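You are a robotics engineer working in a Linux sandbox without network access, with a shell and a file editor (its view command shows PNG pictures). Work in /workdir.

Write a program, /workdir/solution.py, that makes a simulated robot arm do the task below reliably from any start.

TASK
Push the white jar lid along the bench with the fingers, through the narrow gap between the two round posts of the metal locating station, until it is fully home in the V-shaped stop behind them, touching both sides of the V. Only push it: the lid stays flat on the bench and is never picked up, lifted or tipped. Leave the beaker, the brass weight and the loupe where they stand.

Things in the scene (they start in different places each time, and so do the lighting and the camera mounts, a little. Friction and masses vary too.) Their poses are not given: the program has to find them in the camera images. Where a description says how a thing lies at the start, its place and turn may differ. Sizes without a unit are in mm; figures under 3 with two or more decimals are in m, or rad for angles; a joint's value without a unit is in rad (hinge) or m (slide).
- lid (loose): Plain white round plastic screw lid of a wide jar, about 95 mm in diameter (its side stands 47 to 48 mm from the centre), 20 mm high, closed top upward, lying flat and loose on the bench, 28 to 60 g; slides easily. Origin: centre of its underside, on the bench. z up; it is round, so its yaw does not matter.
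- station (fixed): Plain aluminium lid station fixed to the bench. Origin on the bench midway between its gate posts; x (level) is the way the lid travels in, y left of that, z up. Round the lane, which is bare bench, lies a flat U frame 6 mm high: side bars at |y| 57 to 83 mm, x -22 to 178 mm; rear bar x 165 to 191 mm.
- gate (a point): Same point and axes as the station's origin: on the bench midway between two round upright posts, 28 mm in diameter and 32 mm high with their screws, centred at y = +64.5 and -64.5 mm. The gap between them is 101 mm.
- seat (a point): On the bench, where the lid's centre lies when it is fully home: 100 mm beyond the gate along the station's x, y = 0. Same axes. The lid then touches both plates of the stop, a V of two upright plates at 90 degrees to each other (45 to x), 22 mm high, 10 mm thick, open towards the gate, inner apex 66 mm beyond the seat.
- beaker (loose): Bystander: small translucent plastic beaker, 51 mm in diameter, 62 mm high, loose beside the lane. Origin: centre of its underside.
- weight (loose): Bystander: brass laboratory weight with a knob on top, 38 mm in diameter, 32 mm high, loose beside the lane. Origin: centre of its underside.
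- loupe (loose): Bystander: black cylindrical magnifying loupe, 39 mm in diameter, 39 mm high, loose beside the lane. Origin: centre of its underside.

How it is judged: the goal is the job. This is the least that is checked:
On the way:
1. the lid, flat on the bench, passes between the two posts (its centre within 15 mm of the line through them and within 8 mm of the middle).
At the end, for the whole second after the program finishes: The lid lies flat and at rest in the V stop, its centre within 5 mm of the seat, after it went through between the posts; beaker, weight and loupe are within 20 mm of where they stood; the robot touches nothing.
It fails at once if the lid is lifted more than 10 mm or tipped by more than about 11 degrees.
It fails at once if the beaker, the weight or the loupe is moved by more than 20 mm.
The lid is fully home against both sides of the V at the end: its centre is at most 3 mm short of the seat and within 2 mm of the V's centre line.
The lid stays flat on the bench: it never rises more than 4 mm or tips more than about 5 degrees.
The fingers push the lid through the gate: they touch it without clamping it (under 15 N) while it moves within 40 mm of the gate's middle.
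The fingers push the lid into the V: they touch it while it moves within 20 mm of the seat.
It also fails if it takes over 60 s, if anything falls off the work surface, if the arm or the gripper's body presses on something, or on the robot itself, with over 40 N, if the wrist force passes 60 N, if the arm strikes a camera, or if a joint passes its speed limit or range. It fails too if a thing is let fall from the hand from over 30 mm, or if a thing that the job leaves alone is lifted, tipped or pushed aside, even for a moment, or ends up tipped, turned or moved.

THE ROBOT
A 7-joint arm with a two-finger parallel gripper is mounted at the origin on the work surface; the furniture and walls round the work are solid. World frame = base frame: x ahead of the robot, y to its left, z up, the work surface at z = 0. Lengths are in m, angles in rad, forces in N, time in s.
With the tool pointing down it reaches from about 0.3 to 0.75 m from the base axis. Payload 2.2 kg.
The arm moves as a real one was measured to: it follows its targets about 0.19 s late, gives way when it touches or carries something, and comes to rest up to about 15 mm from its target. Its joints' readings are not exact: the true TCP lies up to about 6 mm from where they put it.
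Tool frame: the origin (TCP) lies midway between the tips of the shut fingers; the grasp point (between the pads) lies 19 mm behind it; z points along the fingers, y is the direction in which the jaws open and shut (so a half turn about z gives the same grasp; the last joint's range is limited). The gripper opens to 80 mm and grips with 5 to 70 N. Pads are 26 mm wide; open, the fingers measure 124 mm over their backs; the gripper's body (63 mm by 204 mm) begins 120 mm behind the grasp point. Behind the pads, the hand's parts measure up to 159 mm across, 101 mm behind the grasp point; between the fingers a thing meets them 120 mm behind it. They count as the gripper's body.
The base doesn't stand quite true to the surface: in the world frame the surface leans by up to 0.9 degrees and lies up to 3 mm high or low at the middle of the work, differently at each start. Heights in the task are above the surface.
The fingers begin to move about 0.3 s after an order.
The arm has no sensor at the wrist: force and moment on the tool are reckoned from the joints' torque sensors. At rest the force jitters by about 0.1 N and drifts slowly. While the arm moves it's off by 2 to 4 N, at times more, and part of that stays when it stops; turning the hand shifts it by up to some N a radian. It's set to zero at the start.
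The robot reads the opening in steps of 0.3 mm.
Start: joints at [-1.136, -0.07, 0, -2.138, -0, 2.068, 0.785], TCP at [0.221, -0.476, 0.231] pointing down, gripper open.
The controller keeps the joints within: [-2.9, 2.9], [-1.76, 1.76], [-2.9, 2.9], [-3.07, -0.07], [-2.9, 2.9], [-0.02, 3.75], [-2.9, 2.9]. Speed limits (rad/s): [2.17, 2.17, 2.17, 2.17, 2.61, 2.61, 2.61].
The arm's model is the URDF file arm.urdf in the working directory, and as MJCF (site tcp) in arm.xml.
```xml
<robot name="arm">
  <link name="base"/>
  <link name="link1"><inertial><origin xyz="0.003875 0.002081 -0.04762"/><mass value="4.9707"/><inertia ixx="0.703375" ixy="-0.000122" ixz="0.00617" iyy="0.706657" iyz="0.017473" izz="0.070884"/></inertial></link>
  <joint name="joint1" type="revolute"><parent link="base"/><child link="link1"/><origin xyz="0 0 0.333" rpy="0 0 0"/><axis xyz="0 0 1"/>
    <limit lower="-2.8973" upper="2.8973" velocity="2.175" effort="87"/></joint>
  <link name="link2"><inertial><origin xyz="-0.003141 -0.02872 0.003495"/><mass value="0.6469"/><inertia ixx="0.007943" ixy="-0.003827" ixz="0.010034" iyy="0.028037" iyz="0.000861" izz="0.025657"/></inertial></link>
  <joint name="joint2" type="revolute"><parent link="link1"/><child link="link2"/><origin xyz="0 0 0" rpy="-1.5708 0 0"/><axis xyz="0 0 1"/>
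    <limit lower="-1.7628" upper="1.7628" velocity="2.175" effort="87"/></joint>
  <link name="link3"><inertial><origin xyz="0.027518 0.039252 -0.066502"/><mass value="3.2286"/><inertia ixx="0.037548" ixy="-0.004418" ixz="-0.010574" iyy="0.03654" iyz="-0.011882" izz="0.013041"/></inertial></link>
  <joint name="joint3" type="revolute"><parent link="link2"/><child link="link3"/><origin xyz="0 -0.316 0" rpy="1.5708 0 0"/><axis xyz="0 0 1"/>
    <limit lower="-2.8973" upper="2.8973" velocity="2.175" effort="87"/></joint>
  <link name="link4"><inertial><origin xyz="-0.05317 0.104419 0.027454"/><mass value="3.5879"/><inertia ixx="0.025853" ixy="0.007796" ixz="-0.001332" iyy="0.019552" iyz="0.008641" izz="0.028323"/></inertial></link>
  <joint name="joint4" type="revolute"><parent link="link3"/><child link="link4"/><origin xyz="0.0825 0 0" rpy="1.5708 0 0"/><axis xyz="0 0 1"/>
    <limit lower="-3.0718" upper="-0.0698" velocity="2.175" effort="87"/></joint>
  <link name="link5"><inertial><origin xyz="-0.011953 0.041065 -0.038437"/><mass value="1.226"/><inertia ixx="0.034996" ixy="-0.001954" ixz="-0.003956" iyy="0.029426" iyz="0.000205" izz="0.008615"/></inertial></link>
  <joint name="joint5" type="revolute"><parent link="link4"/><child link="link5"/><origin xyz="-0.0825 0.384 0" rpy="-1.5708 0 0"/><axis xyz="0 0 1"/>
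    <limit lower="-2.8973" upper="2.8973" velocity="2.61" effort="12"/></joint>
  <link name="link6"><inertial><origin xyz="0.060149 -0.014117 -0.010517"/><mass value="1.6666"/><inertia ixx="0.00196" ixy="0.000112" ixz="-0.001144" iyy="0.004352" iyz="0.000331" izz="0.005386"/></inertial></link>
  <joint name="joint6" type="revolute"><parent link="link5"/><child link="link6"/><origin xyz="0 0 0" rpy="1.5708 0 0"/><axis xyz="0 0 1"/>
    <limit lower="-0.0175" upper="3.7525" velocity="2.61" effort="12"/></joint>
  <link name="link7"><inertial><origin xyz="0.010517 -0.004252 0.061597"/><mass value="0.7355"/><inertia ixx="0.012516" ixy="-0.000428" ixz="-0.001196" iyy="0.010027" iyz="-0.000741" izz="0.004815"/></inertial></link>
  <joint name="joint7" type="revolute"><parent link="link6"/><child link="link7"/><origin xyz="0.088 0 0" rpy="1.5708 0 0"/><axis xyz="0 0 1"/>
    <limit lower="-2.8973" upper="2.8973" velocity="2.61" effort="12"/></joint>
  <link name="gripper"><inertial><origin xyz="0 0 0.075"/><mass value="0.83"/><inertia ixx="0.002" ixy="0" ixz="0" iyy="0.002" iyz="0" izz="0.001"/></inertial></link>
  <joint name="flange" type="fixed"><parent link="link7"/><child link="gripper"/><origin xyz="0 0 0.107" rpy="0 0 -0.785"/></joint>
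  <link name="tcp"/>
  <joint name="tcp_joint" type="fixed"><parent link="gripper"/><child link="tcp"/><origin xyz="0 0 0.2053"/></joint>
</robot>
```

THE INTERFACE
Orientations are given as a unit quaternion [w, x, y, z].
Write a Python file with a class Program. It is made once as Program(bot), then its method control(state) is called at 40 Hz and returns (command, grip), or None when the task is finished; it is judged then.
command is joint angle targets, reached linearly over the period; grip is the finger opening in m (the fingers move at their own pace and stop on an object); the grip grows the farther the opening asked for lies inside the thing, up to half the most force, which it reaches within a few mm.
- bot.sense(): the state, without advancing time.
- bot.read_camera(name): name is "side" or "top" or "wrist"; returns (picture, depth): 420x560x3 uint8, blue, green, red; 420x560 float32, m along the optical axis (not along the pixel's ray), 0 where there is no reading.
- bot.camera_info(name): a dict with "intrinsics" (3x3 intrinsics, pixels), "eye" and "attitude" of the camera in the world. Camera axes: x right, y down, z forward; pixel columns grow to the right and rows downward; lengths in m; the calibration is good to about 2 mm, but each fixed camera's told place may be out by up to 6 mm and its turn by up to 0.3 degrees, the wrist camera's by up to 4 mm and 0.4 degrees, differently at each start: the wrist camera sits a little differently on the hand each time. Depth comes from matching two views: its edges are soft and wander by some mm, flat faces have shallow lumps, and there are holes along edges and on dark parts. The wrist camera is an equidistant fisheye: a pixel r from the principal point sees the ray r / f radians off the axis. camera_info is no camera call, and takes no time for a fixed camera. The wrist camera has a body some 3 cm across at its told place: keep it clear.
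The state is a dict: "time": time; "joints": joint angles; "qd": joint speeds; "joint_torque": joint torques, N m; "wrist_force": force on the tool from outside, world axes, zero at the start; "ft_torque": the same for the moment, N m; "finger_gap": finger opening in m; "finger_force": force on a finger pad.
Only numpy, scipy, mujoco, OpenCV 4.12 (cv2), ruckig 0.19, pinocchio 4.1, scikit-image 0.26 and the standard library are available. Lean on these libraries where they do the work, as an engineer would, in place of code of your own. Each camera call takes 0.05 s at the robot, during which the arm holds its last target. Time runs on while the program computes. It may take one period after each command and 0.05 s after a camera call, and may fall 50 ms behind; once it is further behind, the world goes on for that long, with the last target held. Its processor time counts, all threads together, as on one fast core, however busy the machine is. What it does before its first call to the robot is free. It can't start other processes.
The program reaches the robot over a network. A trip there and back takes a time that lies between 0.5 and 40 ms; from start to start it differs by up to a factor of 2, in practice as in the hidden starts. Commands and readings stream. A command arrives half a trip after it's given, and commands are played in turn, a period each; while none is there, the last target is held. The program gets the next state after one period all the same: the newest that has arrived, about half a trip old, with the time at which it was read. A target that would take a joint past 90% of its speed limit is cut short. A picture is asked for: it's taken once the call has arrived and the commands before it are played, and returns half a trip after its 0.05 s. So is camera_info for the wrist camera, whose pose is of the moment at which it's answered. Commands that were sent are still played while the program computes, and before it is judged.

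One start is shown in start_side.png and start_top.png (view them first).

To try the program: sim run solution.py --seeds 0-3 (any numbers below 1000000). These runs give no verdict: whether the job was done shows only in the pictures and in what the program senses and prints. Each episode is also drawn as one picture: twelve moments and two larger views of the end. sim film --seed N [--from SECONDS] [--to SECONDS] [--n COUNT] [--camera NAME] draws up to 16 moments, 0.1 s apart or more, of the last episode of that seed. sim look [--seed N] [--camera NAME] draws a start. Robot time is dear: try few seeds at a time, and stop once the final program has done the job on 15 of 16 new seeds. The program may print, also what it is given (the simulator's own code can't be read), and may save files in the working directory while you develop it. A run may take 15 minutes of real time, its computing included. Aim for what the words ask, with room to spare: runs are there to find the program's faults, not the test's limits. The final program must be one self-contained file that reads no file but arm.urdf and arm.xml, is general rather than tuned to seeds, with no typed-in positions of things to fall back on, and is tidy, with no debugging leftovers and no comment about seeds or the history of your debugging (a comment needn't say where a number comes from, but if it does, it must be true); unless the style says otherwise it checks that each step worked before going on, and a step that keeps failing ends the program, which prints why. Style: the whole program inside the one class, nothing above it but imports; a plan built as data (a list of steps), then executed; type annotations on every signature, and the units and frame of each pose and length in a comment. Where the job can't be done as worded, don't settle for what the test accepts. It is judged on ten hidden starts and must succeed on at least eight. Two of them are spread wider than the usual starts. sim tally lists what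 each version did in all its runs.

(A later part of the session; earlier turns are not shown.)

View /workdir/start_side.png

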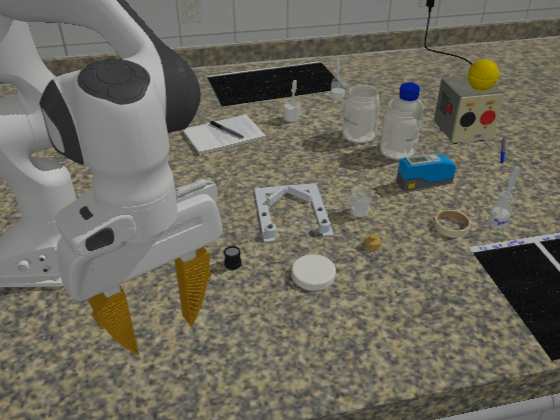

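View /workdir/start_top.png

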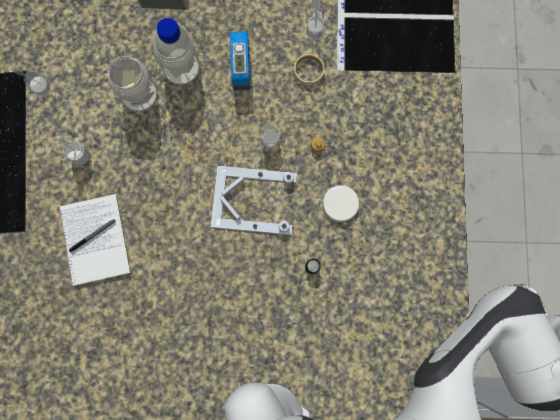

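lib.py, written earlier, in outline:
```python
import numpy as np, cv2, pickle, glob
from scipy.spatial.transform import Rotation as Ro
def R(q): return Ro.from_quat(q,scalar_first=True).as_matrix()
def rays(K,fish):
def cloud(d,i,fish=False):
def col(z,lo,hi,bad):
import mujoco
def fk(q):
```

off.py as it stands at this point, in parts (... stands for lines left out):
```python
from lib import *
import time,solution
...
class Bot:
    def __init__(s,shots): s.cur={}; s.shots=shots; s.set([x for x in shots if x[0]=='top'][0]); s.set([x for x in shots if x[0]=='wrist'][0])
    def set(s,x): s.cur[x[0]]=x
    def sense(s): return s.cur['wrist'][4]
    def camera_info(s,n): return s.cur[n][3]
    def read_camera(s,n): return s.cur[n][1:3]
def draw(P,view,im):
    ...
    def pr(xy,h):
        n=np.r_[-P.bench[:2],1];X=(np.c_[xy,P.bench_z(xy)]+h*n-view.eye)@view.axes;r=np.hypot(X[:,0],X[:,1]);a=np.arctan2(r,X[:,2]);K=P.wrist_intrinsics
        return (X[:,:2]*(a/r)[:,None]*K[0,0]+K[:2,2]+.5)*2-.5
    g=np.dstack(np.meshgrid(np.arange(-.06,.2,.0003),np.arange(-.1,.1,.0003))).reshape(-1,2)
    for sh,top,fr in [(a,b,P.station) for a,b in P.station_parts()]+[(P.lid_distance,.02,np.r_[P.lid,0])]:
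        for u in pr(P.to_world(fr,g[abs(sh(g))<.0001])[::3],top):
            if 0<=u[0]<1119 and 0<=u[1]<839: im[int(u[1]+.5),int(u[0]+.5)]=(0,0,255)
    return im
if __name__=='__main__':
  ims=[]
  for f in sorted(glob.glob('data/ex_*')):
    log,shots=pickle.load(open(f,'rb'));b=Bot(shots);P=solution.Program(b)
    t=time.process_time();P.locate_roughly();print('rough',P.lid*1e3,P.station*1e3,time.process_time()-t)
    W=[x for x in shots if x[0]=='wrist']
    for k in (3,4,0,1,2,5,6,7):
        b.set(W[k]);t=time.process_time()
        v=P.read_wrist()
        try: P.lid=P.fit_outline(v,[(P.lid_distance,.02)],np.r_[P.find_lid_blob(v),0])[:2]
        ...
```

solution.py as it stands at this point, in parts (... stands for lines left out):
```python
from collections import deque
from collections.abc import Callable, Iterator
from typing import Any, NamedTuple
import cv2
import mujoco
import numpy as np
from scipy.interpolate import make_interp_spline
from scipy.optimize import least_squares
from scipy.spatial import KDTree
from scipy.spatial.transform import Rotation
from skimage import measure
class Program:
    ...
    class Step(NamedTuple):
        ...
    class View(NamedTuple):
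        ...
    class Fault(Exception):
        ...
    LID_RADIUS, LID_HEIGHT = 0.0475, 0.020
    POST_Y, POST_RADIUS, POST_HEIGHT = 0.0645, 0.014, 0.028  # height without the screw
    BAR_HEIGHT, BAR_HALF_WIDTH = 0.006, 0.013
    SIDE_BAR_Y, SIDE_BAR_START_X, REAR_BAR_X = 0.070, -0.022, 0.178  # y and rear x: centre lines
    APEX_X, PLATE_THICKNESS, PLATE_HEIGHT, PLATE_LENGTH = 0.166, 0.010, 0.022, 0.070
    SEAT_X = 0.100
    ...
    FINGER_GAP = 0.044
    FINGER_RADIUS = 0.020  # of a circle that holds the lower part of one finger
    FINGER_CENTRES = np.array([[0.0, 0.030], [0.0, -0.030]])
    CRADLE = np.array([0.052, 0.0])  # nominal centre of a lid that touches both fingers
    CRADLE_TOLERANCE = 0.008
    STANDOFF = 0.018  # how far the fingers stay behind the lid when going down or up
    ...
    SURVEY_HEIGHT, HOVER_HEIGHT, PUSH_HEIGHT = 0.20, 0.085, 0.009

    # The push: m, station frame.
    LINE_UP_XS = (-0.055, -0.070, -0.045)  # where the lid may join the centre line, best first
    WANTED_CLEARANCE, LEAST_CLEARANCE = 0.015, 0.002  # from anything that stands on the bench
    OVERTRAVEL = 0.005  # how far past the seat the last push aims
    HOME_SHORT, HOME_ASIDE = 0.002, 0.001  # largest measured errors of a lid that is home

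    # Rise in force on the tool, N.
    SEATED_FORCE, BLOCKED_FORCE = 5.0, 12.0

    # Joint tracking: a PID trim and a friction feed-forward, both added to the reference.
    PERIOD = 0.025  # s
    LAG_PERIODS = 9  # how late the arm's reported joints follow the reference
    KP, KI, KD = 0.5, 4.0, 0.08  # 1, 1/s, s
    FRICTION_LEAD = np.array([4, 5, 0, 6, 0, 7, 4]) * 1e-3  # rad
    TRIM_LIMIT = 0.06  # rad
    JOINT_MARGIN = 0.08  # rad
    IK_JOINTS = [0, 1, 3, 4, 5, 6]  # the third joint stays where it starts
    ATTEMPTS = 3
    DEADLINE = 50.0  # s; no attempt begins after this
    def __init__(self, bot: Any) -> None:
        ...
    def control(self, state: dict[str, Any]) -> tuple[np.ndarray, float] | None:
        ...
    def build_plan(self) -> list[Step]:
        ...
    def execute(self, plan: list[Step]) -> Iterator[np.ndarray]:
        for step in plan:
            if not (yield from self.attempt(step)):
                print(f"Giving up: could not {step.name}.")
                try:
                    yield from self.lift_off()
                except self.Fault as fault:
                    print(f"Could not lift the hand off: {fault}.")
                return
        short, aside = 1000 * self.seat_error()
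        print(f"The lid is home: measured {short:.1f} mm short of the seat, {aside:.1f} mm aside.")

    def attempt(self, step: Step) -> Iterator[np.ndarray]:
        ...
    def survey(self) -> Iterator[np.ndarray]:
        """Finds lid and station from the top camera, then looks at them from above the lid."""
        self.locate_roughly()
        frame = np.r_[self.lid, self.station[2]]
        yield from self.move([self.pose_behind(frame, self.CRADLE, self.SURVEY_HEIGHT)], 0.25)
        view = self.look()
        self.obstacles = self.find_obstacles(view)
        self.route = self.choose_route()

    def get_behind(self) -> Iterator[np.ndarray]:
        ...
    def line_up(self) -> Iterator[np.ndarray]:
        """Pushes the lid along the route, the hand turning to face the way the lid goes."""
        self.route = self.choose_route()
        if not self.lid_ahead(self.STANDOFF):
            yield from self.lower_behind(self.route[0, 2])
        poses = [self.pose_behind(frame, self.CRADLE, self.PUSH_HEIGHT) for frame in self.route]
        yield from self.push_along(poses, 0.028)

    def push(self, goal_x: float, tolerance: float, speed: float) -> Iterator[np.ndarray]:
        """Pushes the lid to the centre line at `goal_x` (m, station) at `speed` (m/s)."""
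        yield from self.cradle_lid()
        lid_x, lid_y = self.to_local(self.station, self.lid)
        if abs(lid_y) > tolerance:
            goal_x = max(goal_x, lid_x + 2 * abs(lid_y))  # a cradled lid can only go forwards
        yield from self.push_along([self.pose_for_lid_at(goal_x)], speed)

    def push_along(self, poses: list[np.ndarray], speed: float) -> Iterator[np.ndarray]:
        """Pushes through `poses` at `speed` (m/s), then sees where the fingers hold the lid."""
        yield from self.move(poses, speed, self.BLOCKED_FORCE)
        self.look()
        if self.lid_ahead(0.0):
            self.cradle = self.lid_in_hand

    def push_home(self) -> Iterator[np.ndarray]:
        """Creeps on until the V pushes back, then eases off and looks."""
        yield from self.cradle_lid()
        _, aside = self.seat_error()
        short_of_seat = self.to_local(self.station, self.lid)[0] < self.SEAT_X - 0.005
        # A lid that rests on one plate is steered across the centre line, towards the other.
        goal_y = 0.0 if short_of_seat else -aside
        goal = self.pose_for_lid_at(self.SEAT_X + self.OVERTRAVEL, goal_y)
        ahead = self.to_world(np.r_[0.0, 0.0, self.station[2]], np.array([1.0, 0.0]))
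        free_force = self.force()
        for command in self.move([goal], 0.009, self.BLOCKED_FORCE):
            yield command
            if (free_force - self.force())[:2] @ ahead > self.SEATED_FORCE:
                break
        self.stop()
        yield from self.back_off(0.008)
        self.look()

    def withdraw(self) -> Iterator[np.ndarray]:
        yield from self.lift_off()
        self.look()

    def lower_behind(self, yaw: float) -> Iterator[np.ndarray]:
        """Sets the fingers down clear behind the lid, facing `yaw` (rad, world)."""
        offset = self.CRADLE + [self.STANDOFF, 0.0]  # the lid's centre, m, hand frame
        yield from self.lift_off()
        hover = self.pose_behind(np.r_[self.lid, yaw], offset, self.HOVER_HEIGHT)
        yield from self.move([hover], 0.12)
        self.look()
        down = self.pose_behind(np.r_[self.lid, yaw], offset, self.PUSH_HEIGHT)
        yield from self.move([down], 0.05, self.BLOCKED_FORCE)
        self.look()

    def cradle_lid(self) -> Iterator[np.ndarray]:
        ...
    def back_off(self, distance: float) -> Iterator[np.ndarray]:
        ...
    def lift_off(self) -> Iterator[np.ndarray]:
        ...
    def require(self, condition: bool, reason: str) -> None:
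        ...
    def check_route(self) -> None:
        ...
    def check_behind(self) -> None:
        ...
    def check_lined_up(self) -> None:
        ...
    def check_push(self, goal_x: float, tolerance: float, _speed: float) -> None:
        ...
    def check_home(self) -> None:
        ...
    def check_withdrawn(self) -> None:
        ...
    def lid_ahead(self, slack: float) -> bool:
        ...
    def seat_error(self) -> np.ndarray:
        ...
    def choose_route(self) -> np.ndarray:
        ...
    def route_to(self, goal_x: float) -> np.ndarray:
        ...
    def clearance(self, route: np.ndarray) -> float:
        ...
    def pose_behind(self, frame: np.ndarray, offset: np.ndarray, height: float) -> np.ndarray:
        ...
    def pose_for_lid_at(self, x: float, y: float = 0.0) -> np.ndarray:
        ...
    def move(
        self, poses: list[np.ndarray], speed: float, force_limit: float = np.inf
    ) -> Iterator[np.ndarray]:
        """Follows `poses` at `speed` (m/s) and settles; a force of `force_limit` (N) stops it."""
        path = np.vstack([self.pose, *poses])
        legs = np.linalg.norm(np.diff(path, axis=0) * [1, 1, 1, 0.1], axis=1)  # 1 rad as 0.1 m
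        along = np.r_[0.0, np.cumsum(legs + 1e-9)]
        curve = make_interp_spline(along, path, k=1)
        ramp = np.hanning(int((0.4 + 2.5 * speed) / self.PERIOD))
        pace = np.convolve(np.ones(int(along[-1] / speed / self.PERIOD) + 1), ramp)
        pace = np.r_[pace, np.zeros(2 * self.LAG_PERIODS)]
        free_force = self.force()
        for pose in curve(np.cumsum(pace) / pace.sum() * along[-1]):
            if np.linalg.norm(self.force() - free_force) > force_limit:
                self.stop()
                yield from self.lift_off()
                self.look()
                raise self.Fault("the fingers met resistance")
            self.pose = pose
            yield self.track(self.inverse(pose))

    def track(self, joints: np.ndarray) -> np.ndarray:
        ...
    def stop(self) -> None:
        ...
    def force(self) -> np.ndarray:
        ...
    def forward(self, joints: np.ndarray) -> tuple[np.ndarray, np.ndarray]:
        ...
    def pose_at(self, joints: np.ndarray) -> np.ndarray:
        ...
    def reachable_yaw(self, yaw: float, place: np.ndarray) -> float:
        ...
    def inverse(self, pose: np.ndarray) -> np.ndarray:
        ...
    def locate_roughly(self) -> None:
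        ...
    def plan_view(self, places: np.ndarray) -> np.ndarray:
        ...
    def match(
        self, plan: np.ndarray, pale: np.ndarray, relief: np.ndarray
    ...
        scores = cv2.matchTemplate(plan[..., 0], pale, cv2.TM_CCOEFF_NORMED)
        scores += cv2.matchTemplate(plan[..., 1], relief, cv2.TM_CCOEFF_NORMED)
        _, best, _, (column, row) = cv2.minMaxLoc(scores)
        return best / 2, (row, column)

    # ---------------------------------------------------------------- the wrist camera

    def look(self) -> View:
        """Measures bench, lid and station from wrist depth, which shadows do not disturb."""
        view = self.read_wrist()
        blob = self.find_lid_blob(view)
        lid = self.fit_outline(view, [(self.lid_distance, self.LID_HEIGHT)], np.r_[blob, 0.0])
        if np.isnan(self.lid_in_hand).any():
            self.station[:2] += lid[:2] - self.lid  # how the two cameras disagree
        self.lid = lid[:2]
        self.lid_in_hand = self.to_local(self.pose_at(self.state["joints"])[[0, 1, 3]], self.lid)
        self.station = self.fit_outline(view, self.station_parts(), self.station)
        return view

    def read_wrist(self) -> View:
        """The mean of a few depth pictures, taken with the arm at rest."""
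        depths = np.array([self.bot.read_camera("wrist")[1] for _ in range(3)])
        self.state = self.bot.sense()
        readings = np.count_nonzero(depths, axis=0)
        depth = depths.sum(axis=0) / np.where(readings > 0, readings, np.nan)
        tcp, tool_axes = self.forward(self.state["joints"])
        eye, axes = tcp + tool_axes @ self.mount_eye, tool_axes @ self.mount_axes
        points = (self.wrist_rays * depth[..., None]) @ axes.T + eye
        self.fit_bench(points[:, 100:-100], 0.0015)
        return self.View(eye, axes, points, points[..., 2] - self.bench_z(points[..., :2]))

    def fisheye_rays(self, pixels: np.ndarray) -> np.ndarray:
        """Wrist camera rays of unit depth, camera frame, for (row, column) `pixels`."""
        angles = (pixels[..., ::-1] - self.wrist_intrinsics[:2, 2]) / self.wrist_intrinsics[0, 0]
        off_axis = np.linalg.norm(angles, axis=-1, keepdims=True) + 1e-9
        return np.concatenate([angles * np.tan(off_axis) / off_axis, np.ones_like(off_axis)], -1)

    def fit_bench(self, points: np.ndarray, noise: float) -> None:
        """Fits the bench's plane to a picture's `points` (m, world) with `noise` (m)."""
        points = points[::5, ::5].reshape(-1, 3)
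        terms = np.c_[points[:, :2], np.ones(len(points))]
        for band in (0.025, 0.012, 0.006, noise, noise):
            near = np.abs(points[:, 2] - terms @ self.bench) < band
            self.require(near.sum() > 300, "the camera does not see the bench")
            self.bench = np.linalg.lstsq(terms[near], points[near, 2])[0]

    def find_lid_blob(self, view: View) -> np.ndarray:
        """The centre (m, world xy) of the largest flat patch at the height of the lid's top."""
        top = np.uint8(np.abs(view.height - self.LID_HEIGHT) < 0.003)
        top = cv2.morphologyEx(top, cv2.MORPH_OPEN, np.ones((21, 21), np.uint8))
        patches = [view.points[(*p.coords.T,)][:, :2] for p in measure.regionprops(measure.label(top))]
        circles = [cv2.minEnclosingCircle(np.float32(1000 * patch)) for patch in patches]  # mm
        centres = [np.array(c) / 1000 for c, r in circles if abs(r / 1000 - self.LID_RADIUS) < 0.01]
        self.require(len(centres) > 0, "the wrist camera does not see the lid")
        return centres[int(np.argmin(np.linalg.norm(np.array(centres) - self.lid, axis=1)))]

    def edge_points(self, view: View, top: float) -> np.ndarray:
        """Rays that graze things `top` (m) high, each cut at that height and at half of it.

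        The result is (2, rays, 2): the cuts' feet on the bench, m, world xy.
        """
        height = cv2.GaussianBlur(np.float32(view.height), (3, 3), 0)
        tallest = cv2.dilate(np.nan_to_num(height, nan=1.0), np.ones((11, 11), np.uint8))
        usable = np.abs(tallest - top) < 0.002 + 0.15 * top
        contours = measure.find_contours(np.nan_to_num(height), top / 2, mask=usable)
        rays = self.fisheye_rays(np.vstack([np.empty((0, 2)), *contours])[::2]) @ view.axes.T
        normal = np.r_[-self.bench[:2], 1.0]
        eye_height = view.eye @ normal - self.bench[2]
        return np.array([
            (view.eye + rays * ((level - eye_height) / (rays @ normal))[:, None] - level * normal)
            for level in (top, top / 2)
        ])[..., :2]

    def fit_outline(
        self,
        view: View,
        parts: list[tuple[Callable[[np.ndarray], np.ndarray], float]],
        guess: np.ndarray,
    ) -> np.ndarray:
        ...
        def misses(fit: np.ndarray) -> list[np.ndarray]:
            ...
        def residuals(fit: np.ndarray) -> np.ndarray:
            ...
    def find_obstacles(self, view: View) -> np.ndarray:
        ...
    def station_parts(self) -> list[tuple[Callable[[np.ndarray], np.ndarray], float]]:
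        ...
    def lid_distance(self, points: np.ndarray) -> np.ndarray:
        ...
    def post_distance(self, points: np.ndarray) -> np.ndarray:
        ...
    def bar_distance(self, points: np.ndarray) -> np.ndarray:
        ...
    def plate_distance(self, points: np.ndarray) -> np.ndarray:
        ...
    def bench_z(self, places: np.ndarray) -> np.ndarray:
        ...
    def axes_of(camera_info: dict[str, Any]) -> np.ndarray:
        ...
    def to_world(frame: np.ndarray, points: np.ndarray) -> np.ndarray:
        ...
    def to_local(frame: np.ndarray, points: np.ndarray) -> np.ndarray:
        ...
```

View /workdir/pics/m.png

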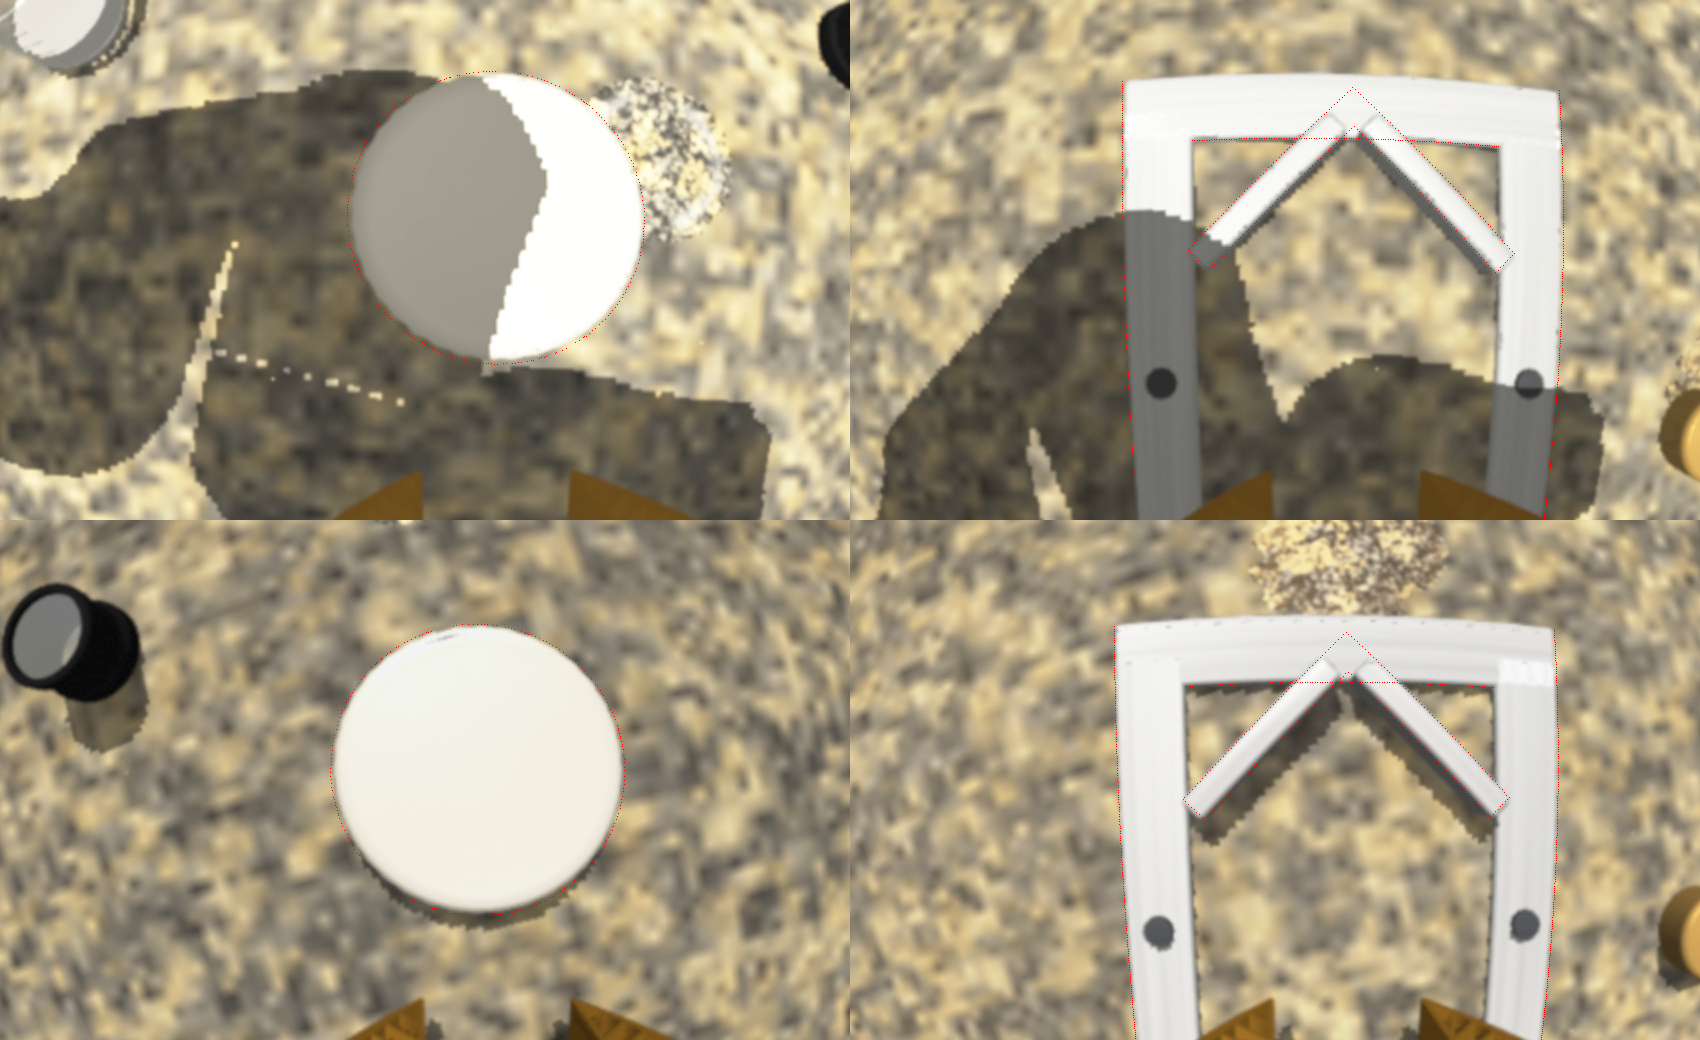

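```bash
cd /workdir; python - <<'E'
import re
s=open('solution.py').read()
def rep(a,b):
    global s
    assert s.count(a)==1,(s.count(a),a)
    s=s.replace(a,b)
def between(a,b,new):
    global s
    i=s.index(a);j=s.index(b,i);s=s[:i]+new+s[j:]
between("    def look(self)","    def read_wrist",'''    def look(self) -> None:
        """Measures lid and station from one view, in depth, which shadows do not disturb."""
        view = self.read_wrist()
        self.measure_lid(view)
        self.measure_station(view)

    def measure_lid(self, view: View) -> None:
        """Fits the lid's outline, starting from the roomiest spot at the height of its top."""
        hand = self.pose_at(self.state["joints"])[[0, 1, 3]]  # frame
        places = view.points[..., :2]
        near = np.linalg.norm(places - self.to_world(hand, self.CRADLE), axis=-1) < 0.12
        top = near & (np.abs(view.height - self.LID_HEIGHT) < 0.004)
        top = cv2.medianBlur(np.uint8(top), 5)
        room = cv2.distanceTransform(top, cv2.DIST_L2, 5) * near  # pixels
        middle = np.unravel_index(np.argmax(room), room.shape)
        distance = np.linalg.norm(view.points[middle] - view.eye)
        radius = room[middle] * distance / self.wrist_intrinsics[0, 0]
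        self.require(radius > 0.6 * self.LID_RADIUS, "the wrist camera does not see the lid")
        parts = [(self.lid_distance, self.LID_HEIGHT)]
        self.lid = self.fit_outline(view, parts, np.r_[places[middle], 0.0])[:2]
        self.lid_in_hand = self.to_local(hand, self.lid)

    def measure_station(self, view: View) -> None:
        self.station = self.fit_outline(view, self.station_parts(), self.station)

''')
between("    def find_lid_blob","    def edge_points","")
rep("""        depth = depths.sum(axis=0) / np.where(readings > 0, readings, np.nan)
""","""        depth = cv2.medianBlur(np.float32(depths.sum(axis=0) / np.maximum(readings, 1)), 3)
        depth[depth == 0] = np.nan
""")
rep("""        height = cv2.GaussianBlur(np.float32(view.height), (3, 3), 0)
        tallest = cv2.dilate(np.nan_to_num(height, nan=1.0), np.ones((11, 11), np.uint8))
""","""        height = np.nan_to_num(view.height, nan=1.0)  # holes count as tall: no edge near them
        tallest = cv2.dilate(height, np.ones((11, 11), np.uint8))
""")
rep("measure.find_contours(np.nan_to_num(height), top","measure.find_contours(height, top")
rep("""        view = self.look()
""","""        view = self.read_wrist()
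        self.measure_lid(view)
        self.station[:2] += self.lid - frame[:2]  # by how much the two cameras disagree
        self.measure_station(view)
""")
rep("""0.12)
        self.look()
        down""","""0.12)
        self.measure_lid(self.read_wrist())
        down""")
rep("""0.05, self.BLOCKED_FORCE)
        self.look()""","""0.05, self.BLOCKED_FORCE)
        self.measure_lid(self.read_wrist())""")
rep("""        for pose in curve(np.cumsum(pace) / pace.sum() * along[-1]):
""","""        for covered in np.cumsum(pace) / pace.sum() * along[-1]:
""")
rep("""                yield from self.lift_off()
                self.look()
                raise self.Fault("the fingers met resistance")
            self.pose = pose
            yield self.track(self.inverse(pose))""","""                yield from self.move([curve(max(covered - 0.025, 0.0))], 0.03)
                self.measure_lid(self.read_wrist())
                raise self.Fault("the fingers met resistance")
            self.pose = curve(covered)
            yield self.track(self.inverse(self.pose))""")
open('solution.py','w').write(s)
s=open('off.py').read()
s=s.replace("P.lid=P.fit_outline(v,[(P.lid_distance,.02)],np.r_[P.find_lid_blob(v),0])[:2]","P.measure_lid(v)")
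open('off.py','w').write(s)
E
OMP_NUM_THREADS=1 python off.py
cat > devtail.py <<'E'

import pickle as _pk, time as _tm
_Base=Program
class _Bot:
    def __init__(s,b): s.b=b; s.last={}
    def sense(s): return s.b.sense()
    def camera_info(s,n): s.last[n+'_i']=s.b.camera_info(n); return s.last[n+'_i']
    def read_camera(s,n): s.last[n]=s.b.read_camera(n); return s.last[n]
class Program(_Base):
    def __init__(s,bot):
        s.log=[];s.views=[];s.marks=[];super().__init__(_Bot(bot))
    def control(s,st):
        r=super().control(st)
        if r is None: _pk.dump(dict(log=s.log,views=s.views,marks=s.marks,top=s.bot.last['top'],top_i=s.bot.last['top_i'],K=s.wrist_intrinsics,obst=s.obstacles,route=s.route),open(f'/workdir/data/run_{_tm.time_ns()}.pkl','wb'))
        else: s.log.append((st,r[0],s.reference[1],s.station.copy(),s.bench.copy()))
        return r
    def attempt(s,step):
        s.marks.append((s.state['time'],step.name))
        ok=yield from super().attempt(step)
        f=lambda v:np.round(np.array(v)*1e3,1)
        p=s.pose_at(s.state['joints'])
        print('%.1f'%s.state['time'],step.name,'lid',f(s.to_local(s.station,s.lid)),'inhand',f(s.lid_in_hand),'st',f(s.station),'h',f(p[2]-s.bench_z(p[:2])), ('room %.3f'%s.clearance(s.route)) if 'survey' in step.name else '')
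        return ok
    def measure_station(s,v):
        super().measure_station(v)
        s.views.append(dict(t=s.state['time'],im=s.bot.last['wrist'][0],eye=v.eye,axes=v.axes,h=np.float16(v.height),bench=s.bench.copy(),lid=s.lid.copy(),station=s.station.copy()))
E
cat solution.py devtail.py > dev.py; sim run dev.py --seeds 0-1
```

```text
rough [506. -33.] [ 489.9  134.7 1623.2] 0.5017494419999999
too little outline is seen
3 [508.4 -30. ] [ 489.9  134.7 1623.2] [-165.4   -9.8] 0.02
too little outline is seen
4 [508.7 -29.7] [ 489.9  134.7 1623.2] [-165.1  -10.1] 0.02
the wrist camera does not see the lid
0 [508.7 -29.7] [ 494.2  136.1 1629.9] [-166.4   -4.7] 0.02
the wrist camera does not see the lid
1 [508.7 -29.7] [ 494.1  135.9 1630.5] [-166.2   -4.7] 0.02
the wrist camera does not see the lid
2 [508.7 -29.7] [ 494.4  135.9 1630. ] [-166.1   -4.4] 0.02
the wrist camera does not see the lid
5 [508.7 -29.7] [ 493.8  136.7 1632.4] [-167.    -4.6] 0.02
the wrist camera does not see the lid
6 [508.7 -29.7] [ 494.2  137.5 1628.9] [-167.8   -4.7] 0.02
the wrist camera does not see the lid
7 [508.7 -29.7] [ 495.6  138.7 1634.7] [-168.9   -2.3] 0.02
rough [ 557. -123.] [ 610.7    7.6 1309. ] 0.54528011
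too little outline is seen
3 [ 555.5 -130.7] [ 610.7    7.6 1309. ] [-147.9   17.6] 0.02
too little outline is seen
4 [ 555.3 -130.2] [ 610.7    7.6 1309. ] [-147.5   17.9] 0.02
the wrist camera does not see the lid
0 [ 555.3 -130.2] [ 612.8    0.4 1335.5] [-140.4   25.5] 0.03
the wrist camera does not see the lid
1 [ 555.3 -130.2] [ 612.8    0.5 1334.5] [-140.5   25.3] 0.02
the wrist camera does not see the lid
2 [ 555.3 -130.2] [ 612.6    0.7 1334.7] [-140.7   25.1] 0.02
the wrist camera does not see the lid
5 [ 555.3 -130.2] [ 611.8    1.1 1333.3] [-140.9   24. ] 0.02
the wrist camera does not see the lid
6 [ 555.3 -130.2] [ 612.2    1.4 1332.6] [-141.3   24.3] 0.02
the wrist camera does not see the lid
7 [ 555.3 -130.2] [ 613.1    2.2 1333.8] [-142.3   25.2] 0.02
seed 0: ran (33.47 s, 0.69 s of it while the program computed)
  peaks (forces smoothed over 0.04 s; joint_speed as a share of its limit): {'wrist_N': 0.8, 'joint_speed': 0.27}
  printed:
    4.5 survey the bench lid [-127.7   40.7] inhand [49.6  2.4] st [ 593.5   69.  1290.3] h 188.1 room 0.062
    9.6 lower the fingers behind the lid lid [-126.3   43.3] inhand [69.9  1.3] st [ 593.5   69.  1290.3] h 10.3 
    15.9 line the lid up lid [-58.2  -0.5] inhand [51.3 -1.6] st [ 595.    71.  1295.9] h 9.4 
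    18.9 push up to the gate lid [-30.2   2. ] inhand [50.5  0. ] st [ 595.5   71.5 1294.3] h 8.8 
    23.3 push through the gate lid [29.   0.4] inhand [50.7  0. ] st [ 596.2   71.6 1296.1] h 8.9 
    Attempt 1 to push up to the V failed: the wrist camera does not see the lid.
    Attempt 2 to push up to the V failed: the wrist camera does not see the lid.
    Attempt 3 to push up to the V failed: the wrist camera does not see the lid.
    28.6 push up to the V lid [29.   0.4] inhand [50.7  0. ] st [ 596.2   71.6 1296.1] h 8.0 
    Giving up: could not push up to the V.
seed 1: ran (32.23 s, 0.63 s of it while the program computed)
  peaks (forces smoothed over 0.04 s; joint_speed as a share of its limit): {'wrist_N': 0.76, 'joint_speed': 0.37}
  printed:
    4.5 survey the bench lid [-153.9   -8.4] inhand [41.8 -1.2] st [ 498.9   26.3 1848.9] h 189.5 room 0.079
    9.4 lower the fingers behind the lid lid [-152.9   -7.5] inhand [71.4  0.4] st [ 498.9   26.3 1848.9] h 9.6 
    14.7 line the lid up lid [-58.4   5.7] inhand [52.   3.6] st [ 499.5   29.2 1853.3] h 7.7 
    17.8 push up to the gate lid [-29.3   0.3] inhand [51.8  3.6] st [ 499.7   29.5 1852.7] h 8.8 
    22.0 push through the gate lid [28.2  1. ] inhand [51.7  3.6] st [ 500.4   30.7 1852.4] h 8.5 
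    Attempt 1 to push up to the V failed: the wrist camera does not see the lid.
    Attempt 2 to push up to the V failed: the wrist camera does not see the lid.
    Attempt 3 to push up to the V failed: the wrist camera does not see the lid.
    27.4 push up to the V lid [28.2  1. ] inhand [51.7  3.6] st [ 500.4   30.7 1852.4] h 8.8 
    Giving up: could not push up to the V.
seed 0 drawn, picture: /workdir/pics/film_6_0.png
seed 1 drawn, picture: /workdir/pics/film_6_1.png
2 run
```

```bash
cd /workdir; cat > pl.py <<'E'
from lib import *
import sys,solution
D=pickle.load(open(sorted(glob.glob('data/run_*'))[int(sys.argv[1])],'rb'));log=D['log'];t0=float(sys.argv[2]);log=[l for l in log if l[0]['time']>t0]
t=np.array([l[0]['time'] for l in log]);P=lambda Q:np.array([fk(x)[0] for x in Q])
p=P([l[0]['joints'] for l in log]);r=P([l[2] for l in log]);st=log[-1][3];c,s=np.cos(st[2]),np.sin(st[2]);M=np.array([[c,-s,0],[s,c,0],[0,0,1]])
h=[(pp[2]-l[4]@[*pp[:2],1])*1e3 for pp,l in zip(p,log)]
plot([('tcp x station',t,(p-[*st[:2],0])@M[:,0]*1e3),('tcp y, h',t,np.clip(np.c_[(p-[*st[:2],0])@M[:,1]*1e3,h],-12,20)),('err mm (station xyz)',t,(p-r)@M*1e3),('cmd-q mrad',t,[(l[1]-l[0]['joints'])*1e3 for l in log]),('F station',t,np.array([l[0]['wrist_force'] for l in log])@M),('gap, ff',t,[(l[0]['finger_gap']*1e3-44,l[0]['finger_force']) for l in log])],'pics/m.png')
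print(D['marks'])
E
python pl.py 0 5
```

View /workdir/pics/m.png

View /workdir/pics/film_6_0.png

```text
[(0.0083, 'survey the bench'), (4.4667, 'lower the fingers behind the lid'), (9.5917, 'line the lid up'), (15.8917, 'push up to the gate'), (18.9417, 'push through the gate'), (23.2667, 'push up to the V')]
```

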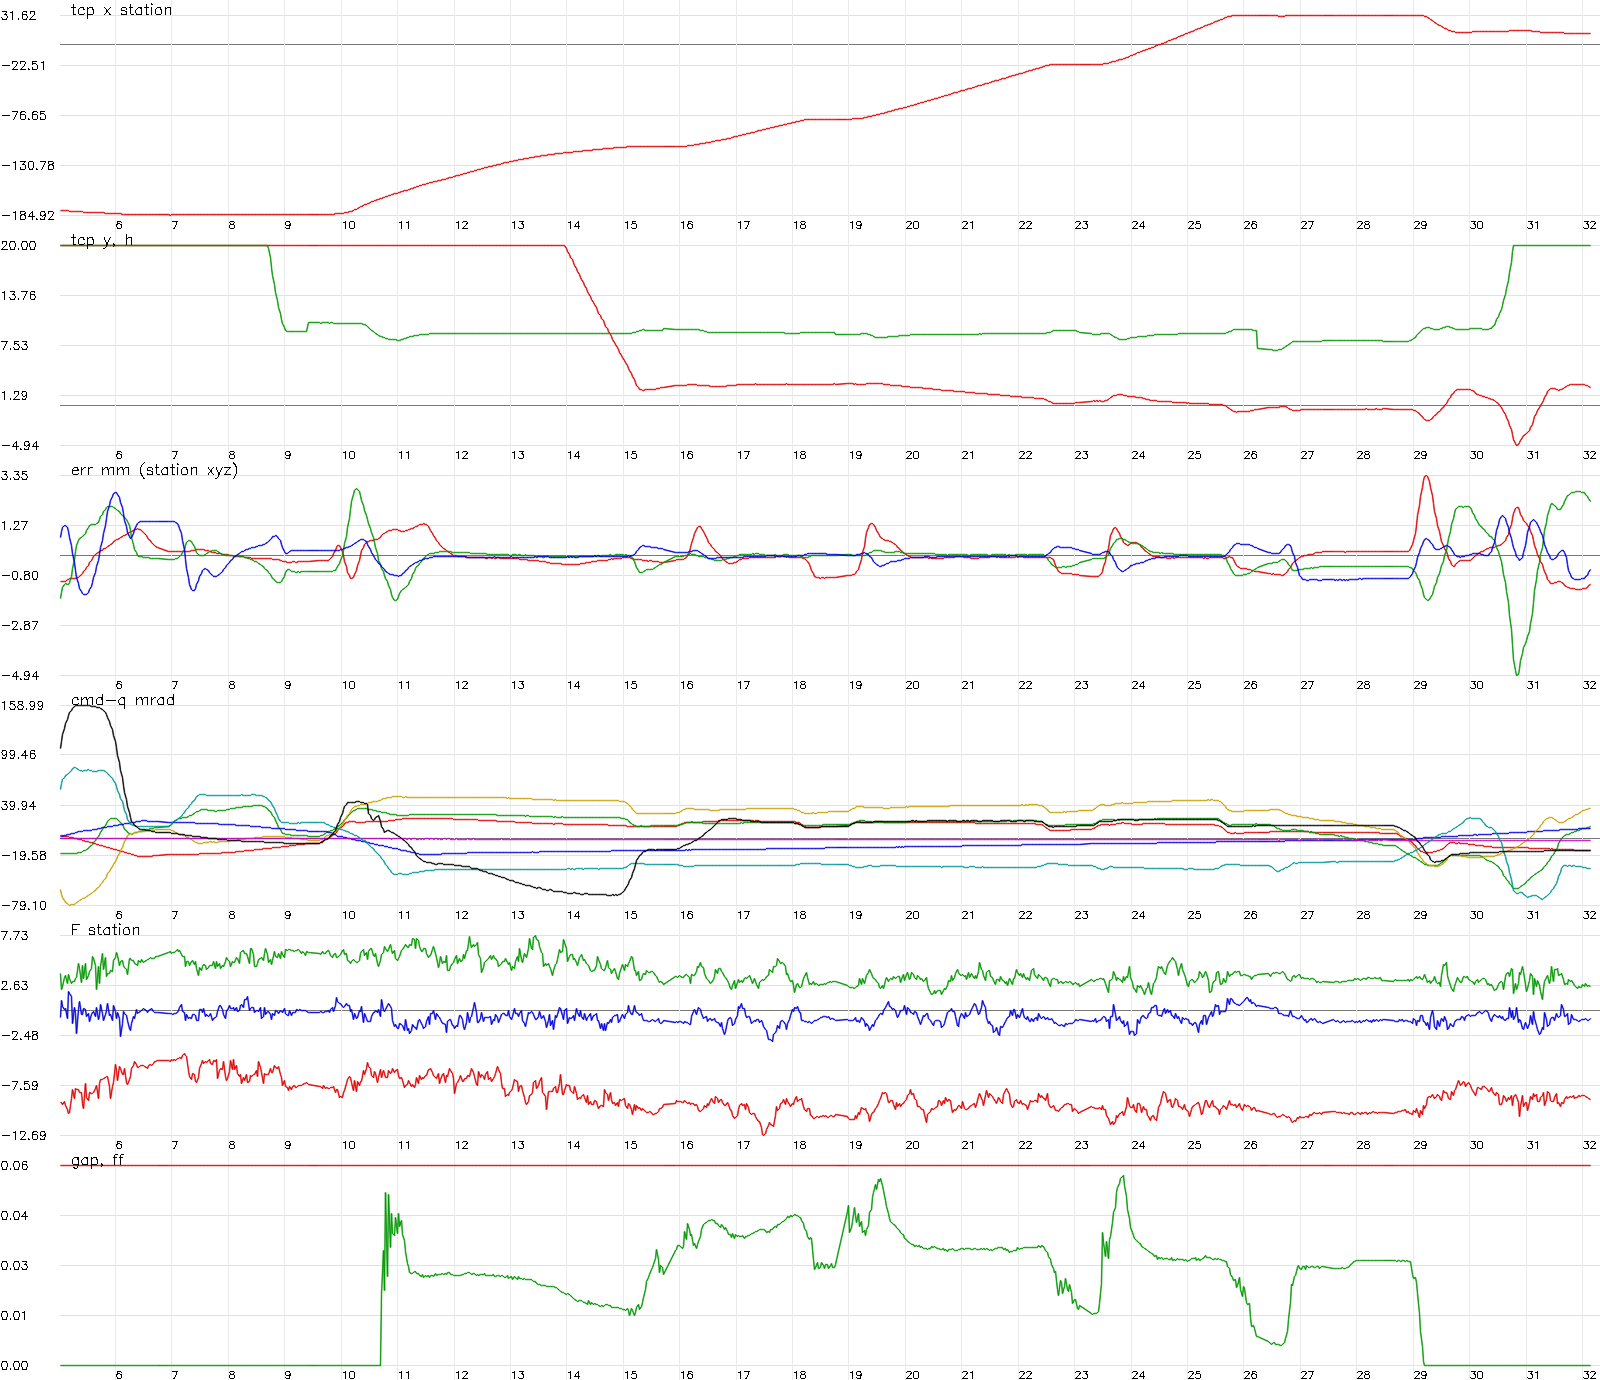

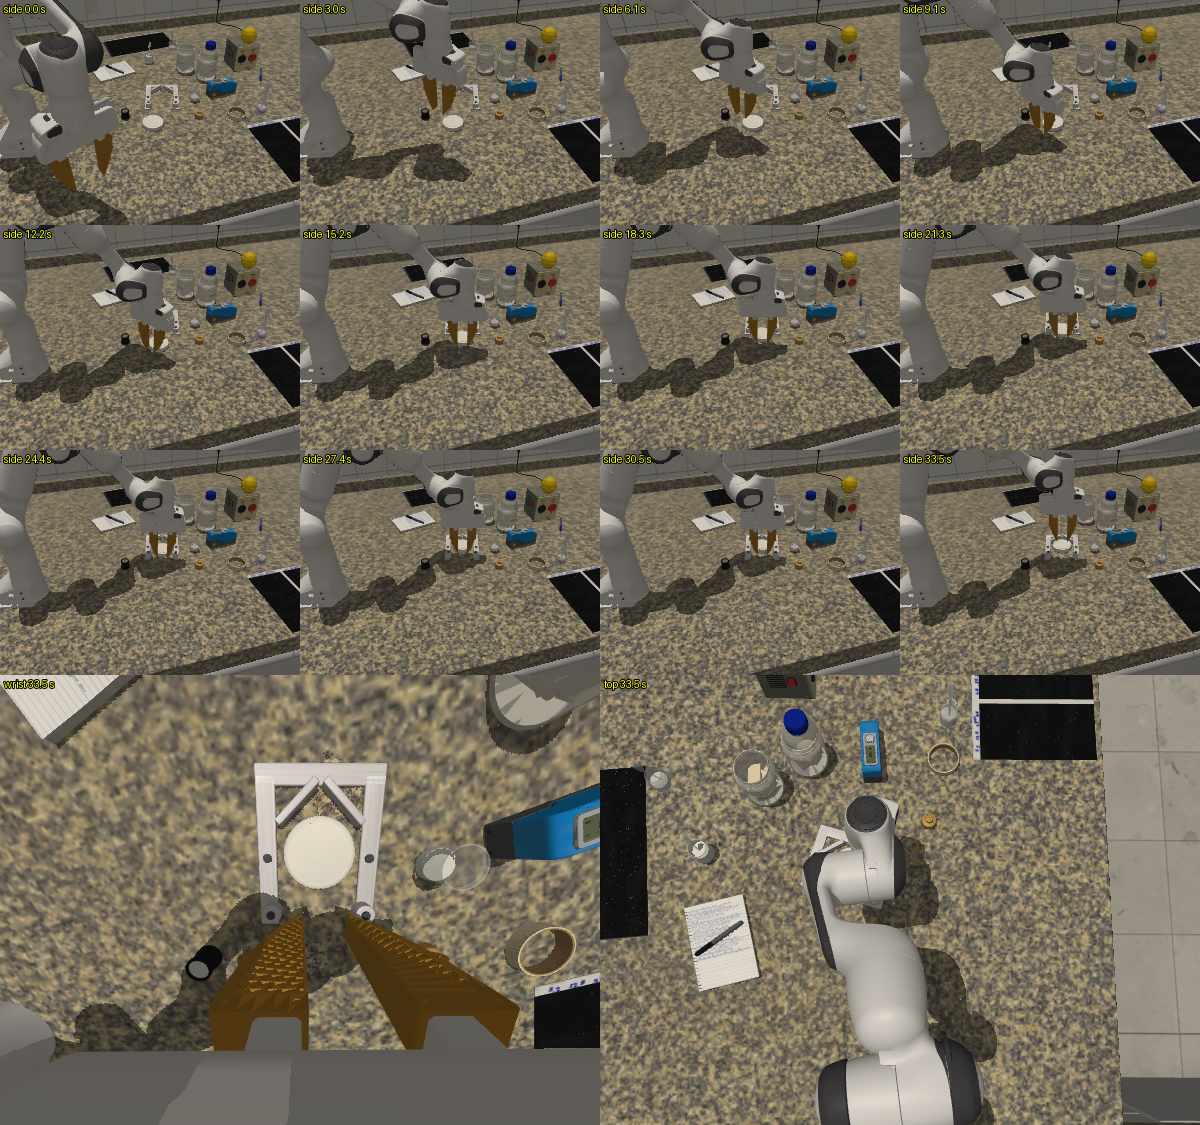

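```bash
cd /workdir; cat > ed.py <<'E'
s=open('/workdir/solution.py').read()
def rep(a,b):
    global s
    assert s.count(a)==1,(s.count(a),a)
    s=s.replace(a,b)
def between(a,b,new):
    global s
    i=s.index(a);j=s.index(b,i);s=s[:i]+new+s[j:]
def save(): open('/workdir/solution.py','w').write(s)
E
python - <<'E'
from ed import *
between("    def fit_bench","    def edge_points",'''    def fit_bench(self, points: np.ndarray, noise: float) -> None:
        """Fits the bench's plane to a picture's `points` (m, world) with `noise` (m)."""
        points = points[::5, ::5].reshape(-1, 3)
        terms = np.c_[points[:, :2], np.ones(len(points))]
        # More of the picture lies on the bench than at any other level.
        counts, levels = np.histogram(points[:, 2] - terms @ self.bench, np.arange(-0.03, 0.03, noise))
        bench = self.bench + [0.0, 0.0, levels[np.argmax(counts)] + noise / 2]
        for band in noise * np.array([2, 2, 2, 1, 1]):
            near = np.abs(points[:, 2] - terms @ bench) < band
            self.require(near.sum() > 500, "the camera does not see the bench")
            bench = np.linalg.lstsq(terms[near], points[near, 2])[0]
        self.bench = bench

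''')
rep("points[:, 100:-100], 0.0015","points[:, 60:-60], 0.0015")
between("        lid_x, lid_y = self.to_local(self.station, self.lid)\n        if abs","    def push_along",'''        lid_x, lid_y = self.to_local(self.station, self.lid)
        centred_x = lid_x + 0.005 + 2.5 * abs(lid_y)  # a cradled lid only moves aside by advancing
        poses = [self.pose_for_lid_at(x) for x in (centred_x, max(goal_x, centred_x))]
        yield from self.push_along(poses, speed)

''')
rep("def push(self, goal_x: float, tolerance: float,","def push(self, goal_x: float, _tolerance: float,")
rep("""            if (free_force - self.force())[:2] @ ahead > self.SEATED_FORCE:
""","""            if self.state["finger_force"] > self.SEATED_FORCE:
""")
rep("""        ahead = self.to_world(np.r_[0.0, 0.0, self.station[2]], np.array([1.0, 0.0]))
        free_force = self.force()
""","")
rep("""    # Rise in force on the tool, N.
    SEATED_FORCE, BLOCKED_FORCE = 5.0, 12.0
""","""    SEATED_FORCE = 1.0  # N on a finger pad
    BLOCKED_FORCE = 12.0  # N of change in the force on the tool
""")
save()
E
cat solution.py devtail.py > dev.py; sim run dev.py --seeds 0-1; python pl.py -1 20
```

View /workdir/pics/m.png

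```text
seed 0: ran (35.55 s, 0.73 s of it while the program computed)
  peaks (forces smoothed over 0.04 s; joint_speed as a share of its limit): {'wrist_N': 2.33, 'joint_speed': 0.27}
  printed:
    4.5 survey the bench lid [-127.7   40.5] inhand [49.6  2.4] st [ 593.5   69.  1289.3] h 188.1 room 0.062
    9.5 lower the fingers behind the lid lid [-126.3   43.1] inhand [69.9  1.3] st [ 593.5   69.  1289.3] h 10.3 
    15.8 line the lid up lid [-58.2  -0.3] inhand [51.3 -1.6] st [ 594.9   70.9 1296.7] h 9.4 
    18.9 push up to the gate lid [-30.3   1.9] inhand [50.6  0. ] st [ 595.5   71.4 1293.7] h 8.8 
    23.2 push through the gate lid [29.   0.5] inhand [50.6 -0. ] st [ 596.3   71.4 1295.9] h 8.9 
    26.4 push up to the V lid [81.6  0.2] inhand [50.7 -0. ] st [ 596.6   71.1 1294.5] h 9.0 
    30.5 push home lid [101.4   0.5] inhand [58.4  0.1] st [ 596.9   71.2 1296.3] h 8.7 
    34.2 withdraw lid [100.3   0.3] inhand [76.4 -1.9] st [ 597.6   70.8 1296.1] h 84.4 
    The lid is home: measured -0.3 mm short of the seat, 0.3 mm aside.
seed 1: ran (34.34 s, 0.68 s of it while the program computed)
  peaks (forces smoothed over 0.04 s; joint_speed as a share of its limit): {'wrist_N': 2.99, 'joint_speed': 0.37}
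  printed:
    4.5 survey the bench lid [-154.1   -7.9] inhand [41.8 -1.2] st [ 499.2   26.5 1850.6] h 189.5 room 0.079
    9.4 lower the fingers behind the lid lid [-153.1   -6.8] inhand [71.4  0.4] st [ 499.2   26.5 1850.6] h 9.7 
    14.7 line the lid up lid [-58.3   5.2] inhand [52.   3.6] st [ 499.5   29.2 1852.9] h 7.7 
    17.7 push up to the gate lid [-29.4   0.4] inhand [51.6  3.6] st [ 499.8   29.6 1852. ] h 8.7 
    22.0 push through the gate lid [28.4  1.1] inhand [51.7  3.7] st [ 500.5   30.7 1852.6] h 8.5 
    25.2 push up to the V lid [80.9  0.6] inhand [51.7  3.7] st [ 501.2   31.5 1854.1] h 8.6 
    29.3 push home lid [101.1  -0.5] inhand [59.3  2.7] st [ 501.4   31.5 1855.2] h 9.1 
    33.0 withdraw lid [100.6  -0.5] inhand [76.   1.2] st [ 501.6   30.5 1853.5] h 84.1 
    The lid is home: measured -0.6 mm short of the seat, -0.5 mm aside.
seed 0 drawn, picture: /workdir/pics/film_8_0.png
seed 1 drawn, picture: /workdir/pics/film_8_1.png
2 run
[(0.0083, 'survey the bench'), (4.4833, 'lower the fingers behind the lid'), (9.3583, 'line the lid up'), (14.6583, 'push up to the gate'), (17.7083, 'push through the gate'), (22.0083, 'push up to the V'), (25.1833, 'push home'), (29.2833, 'withdraw')]
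```

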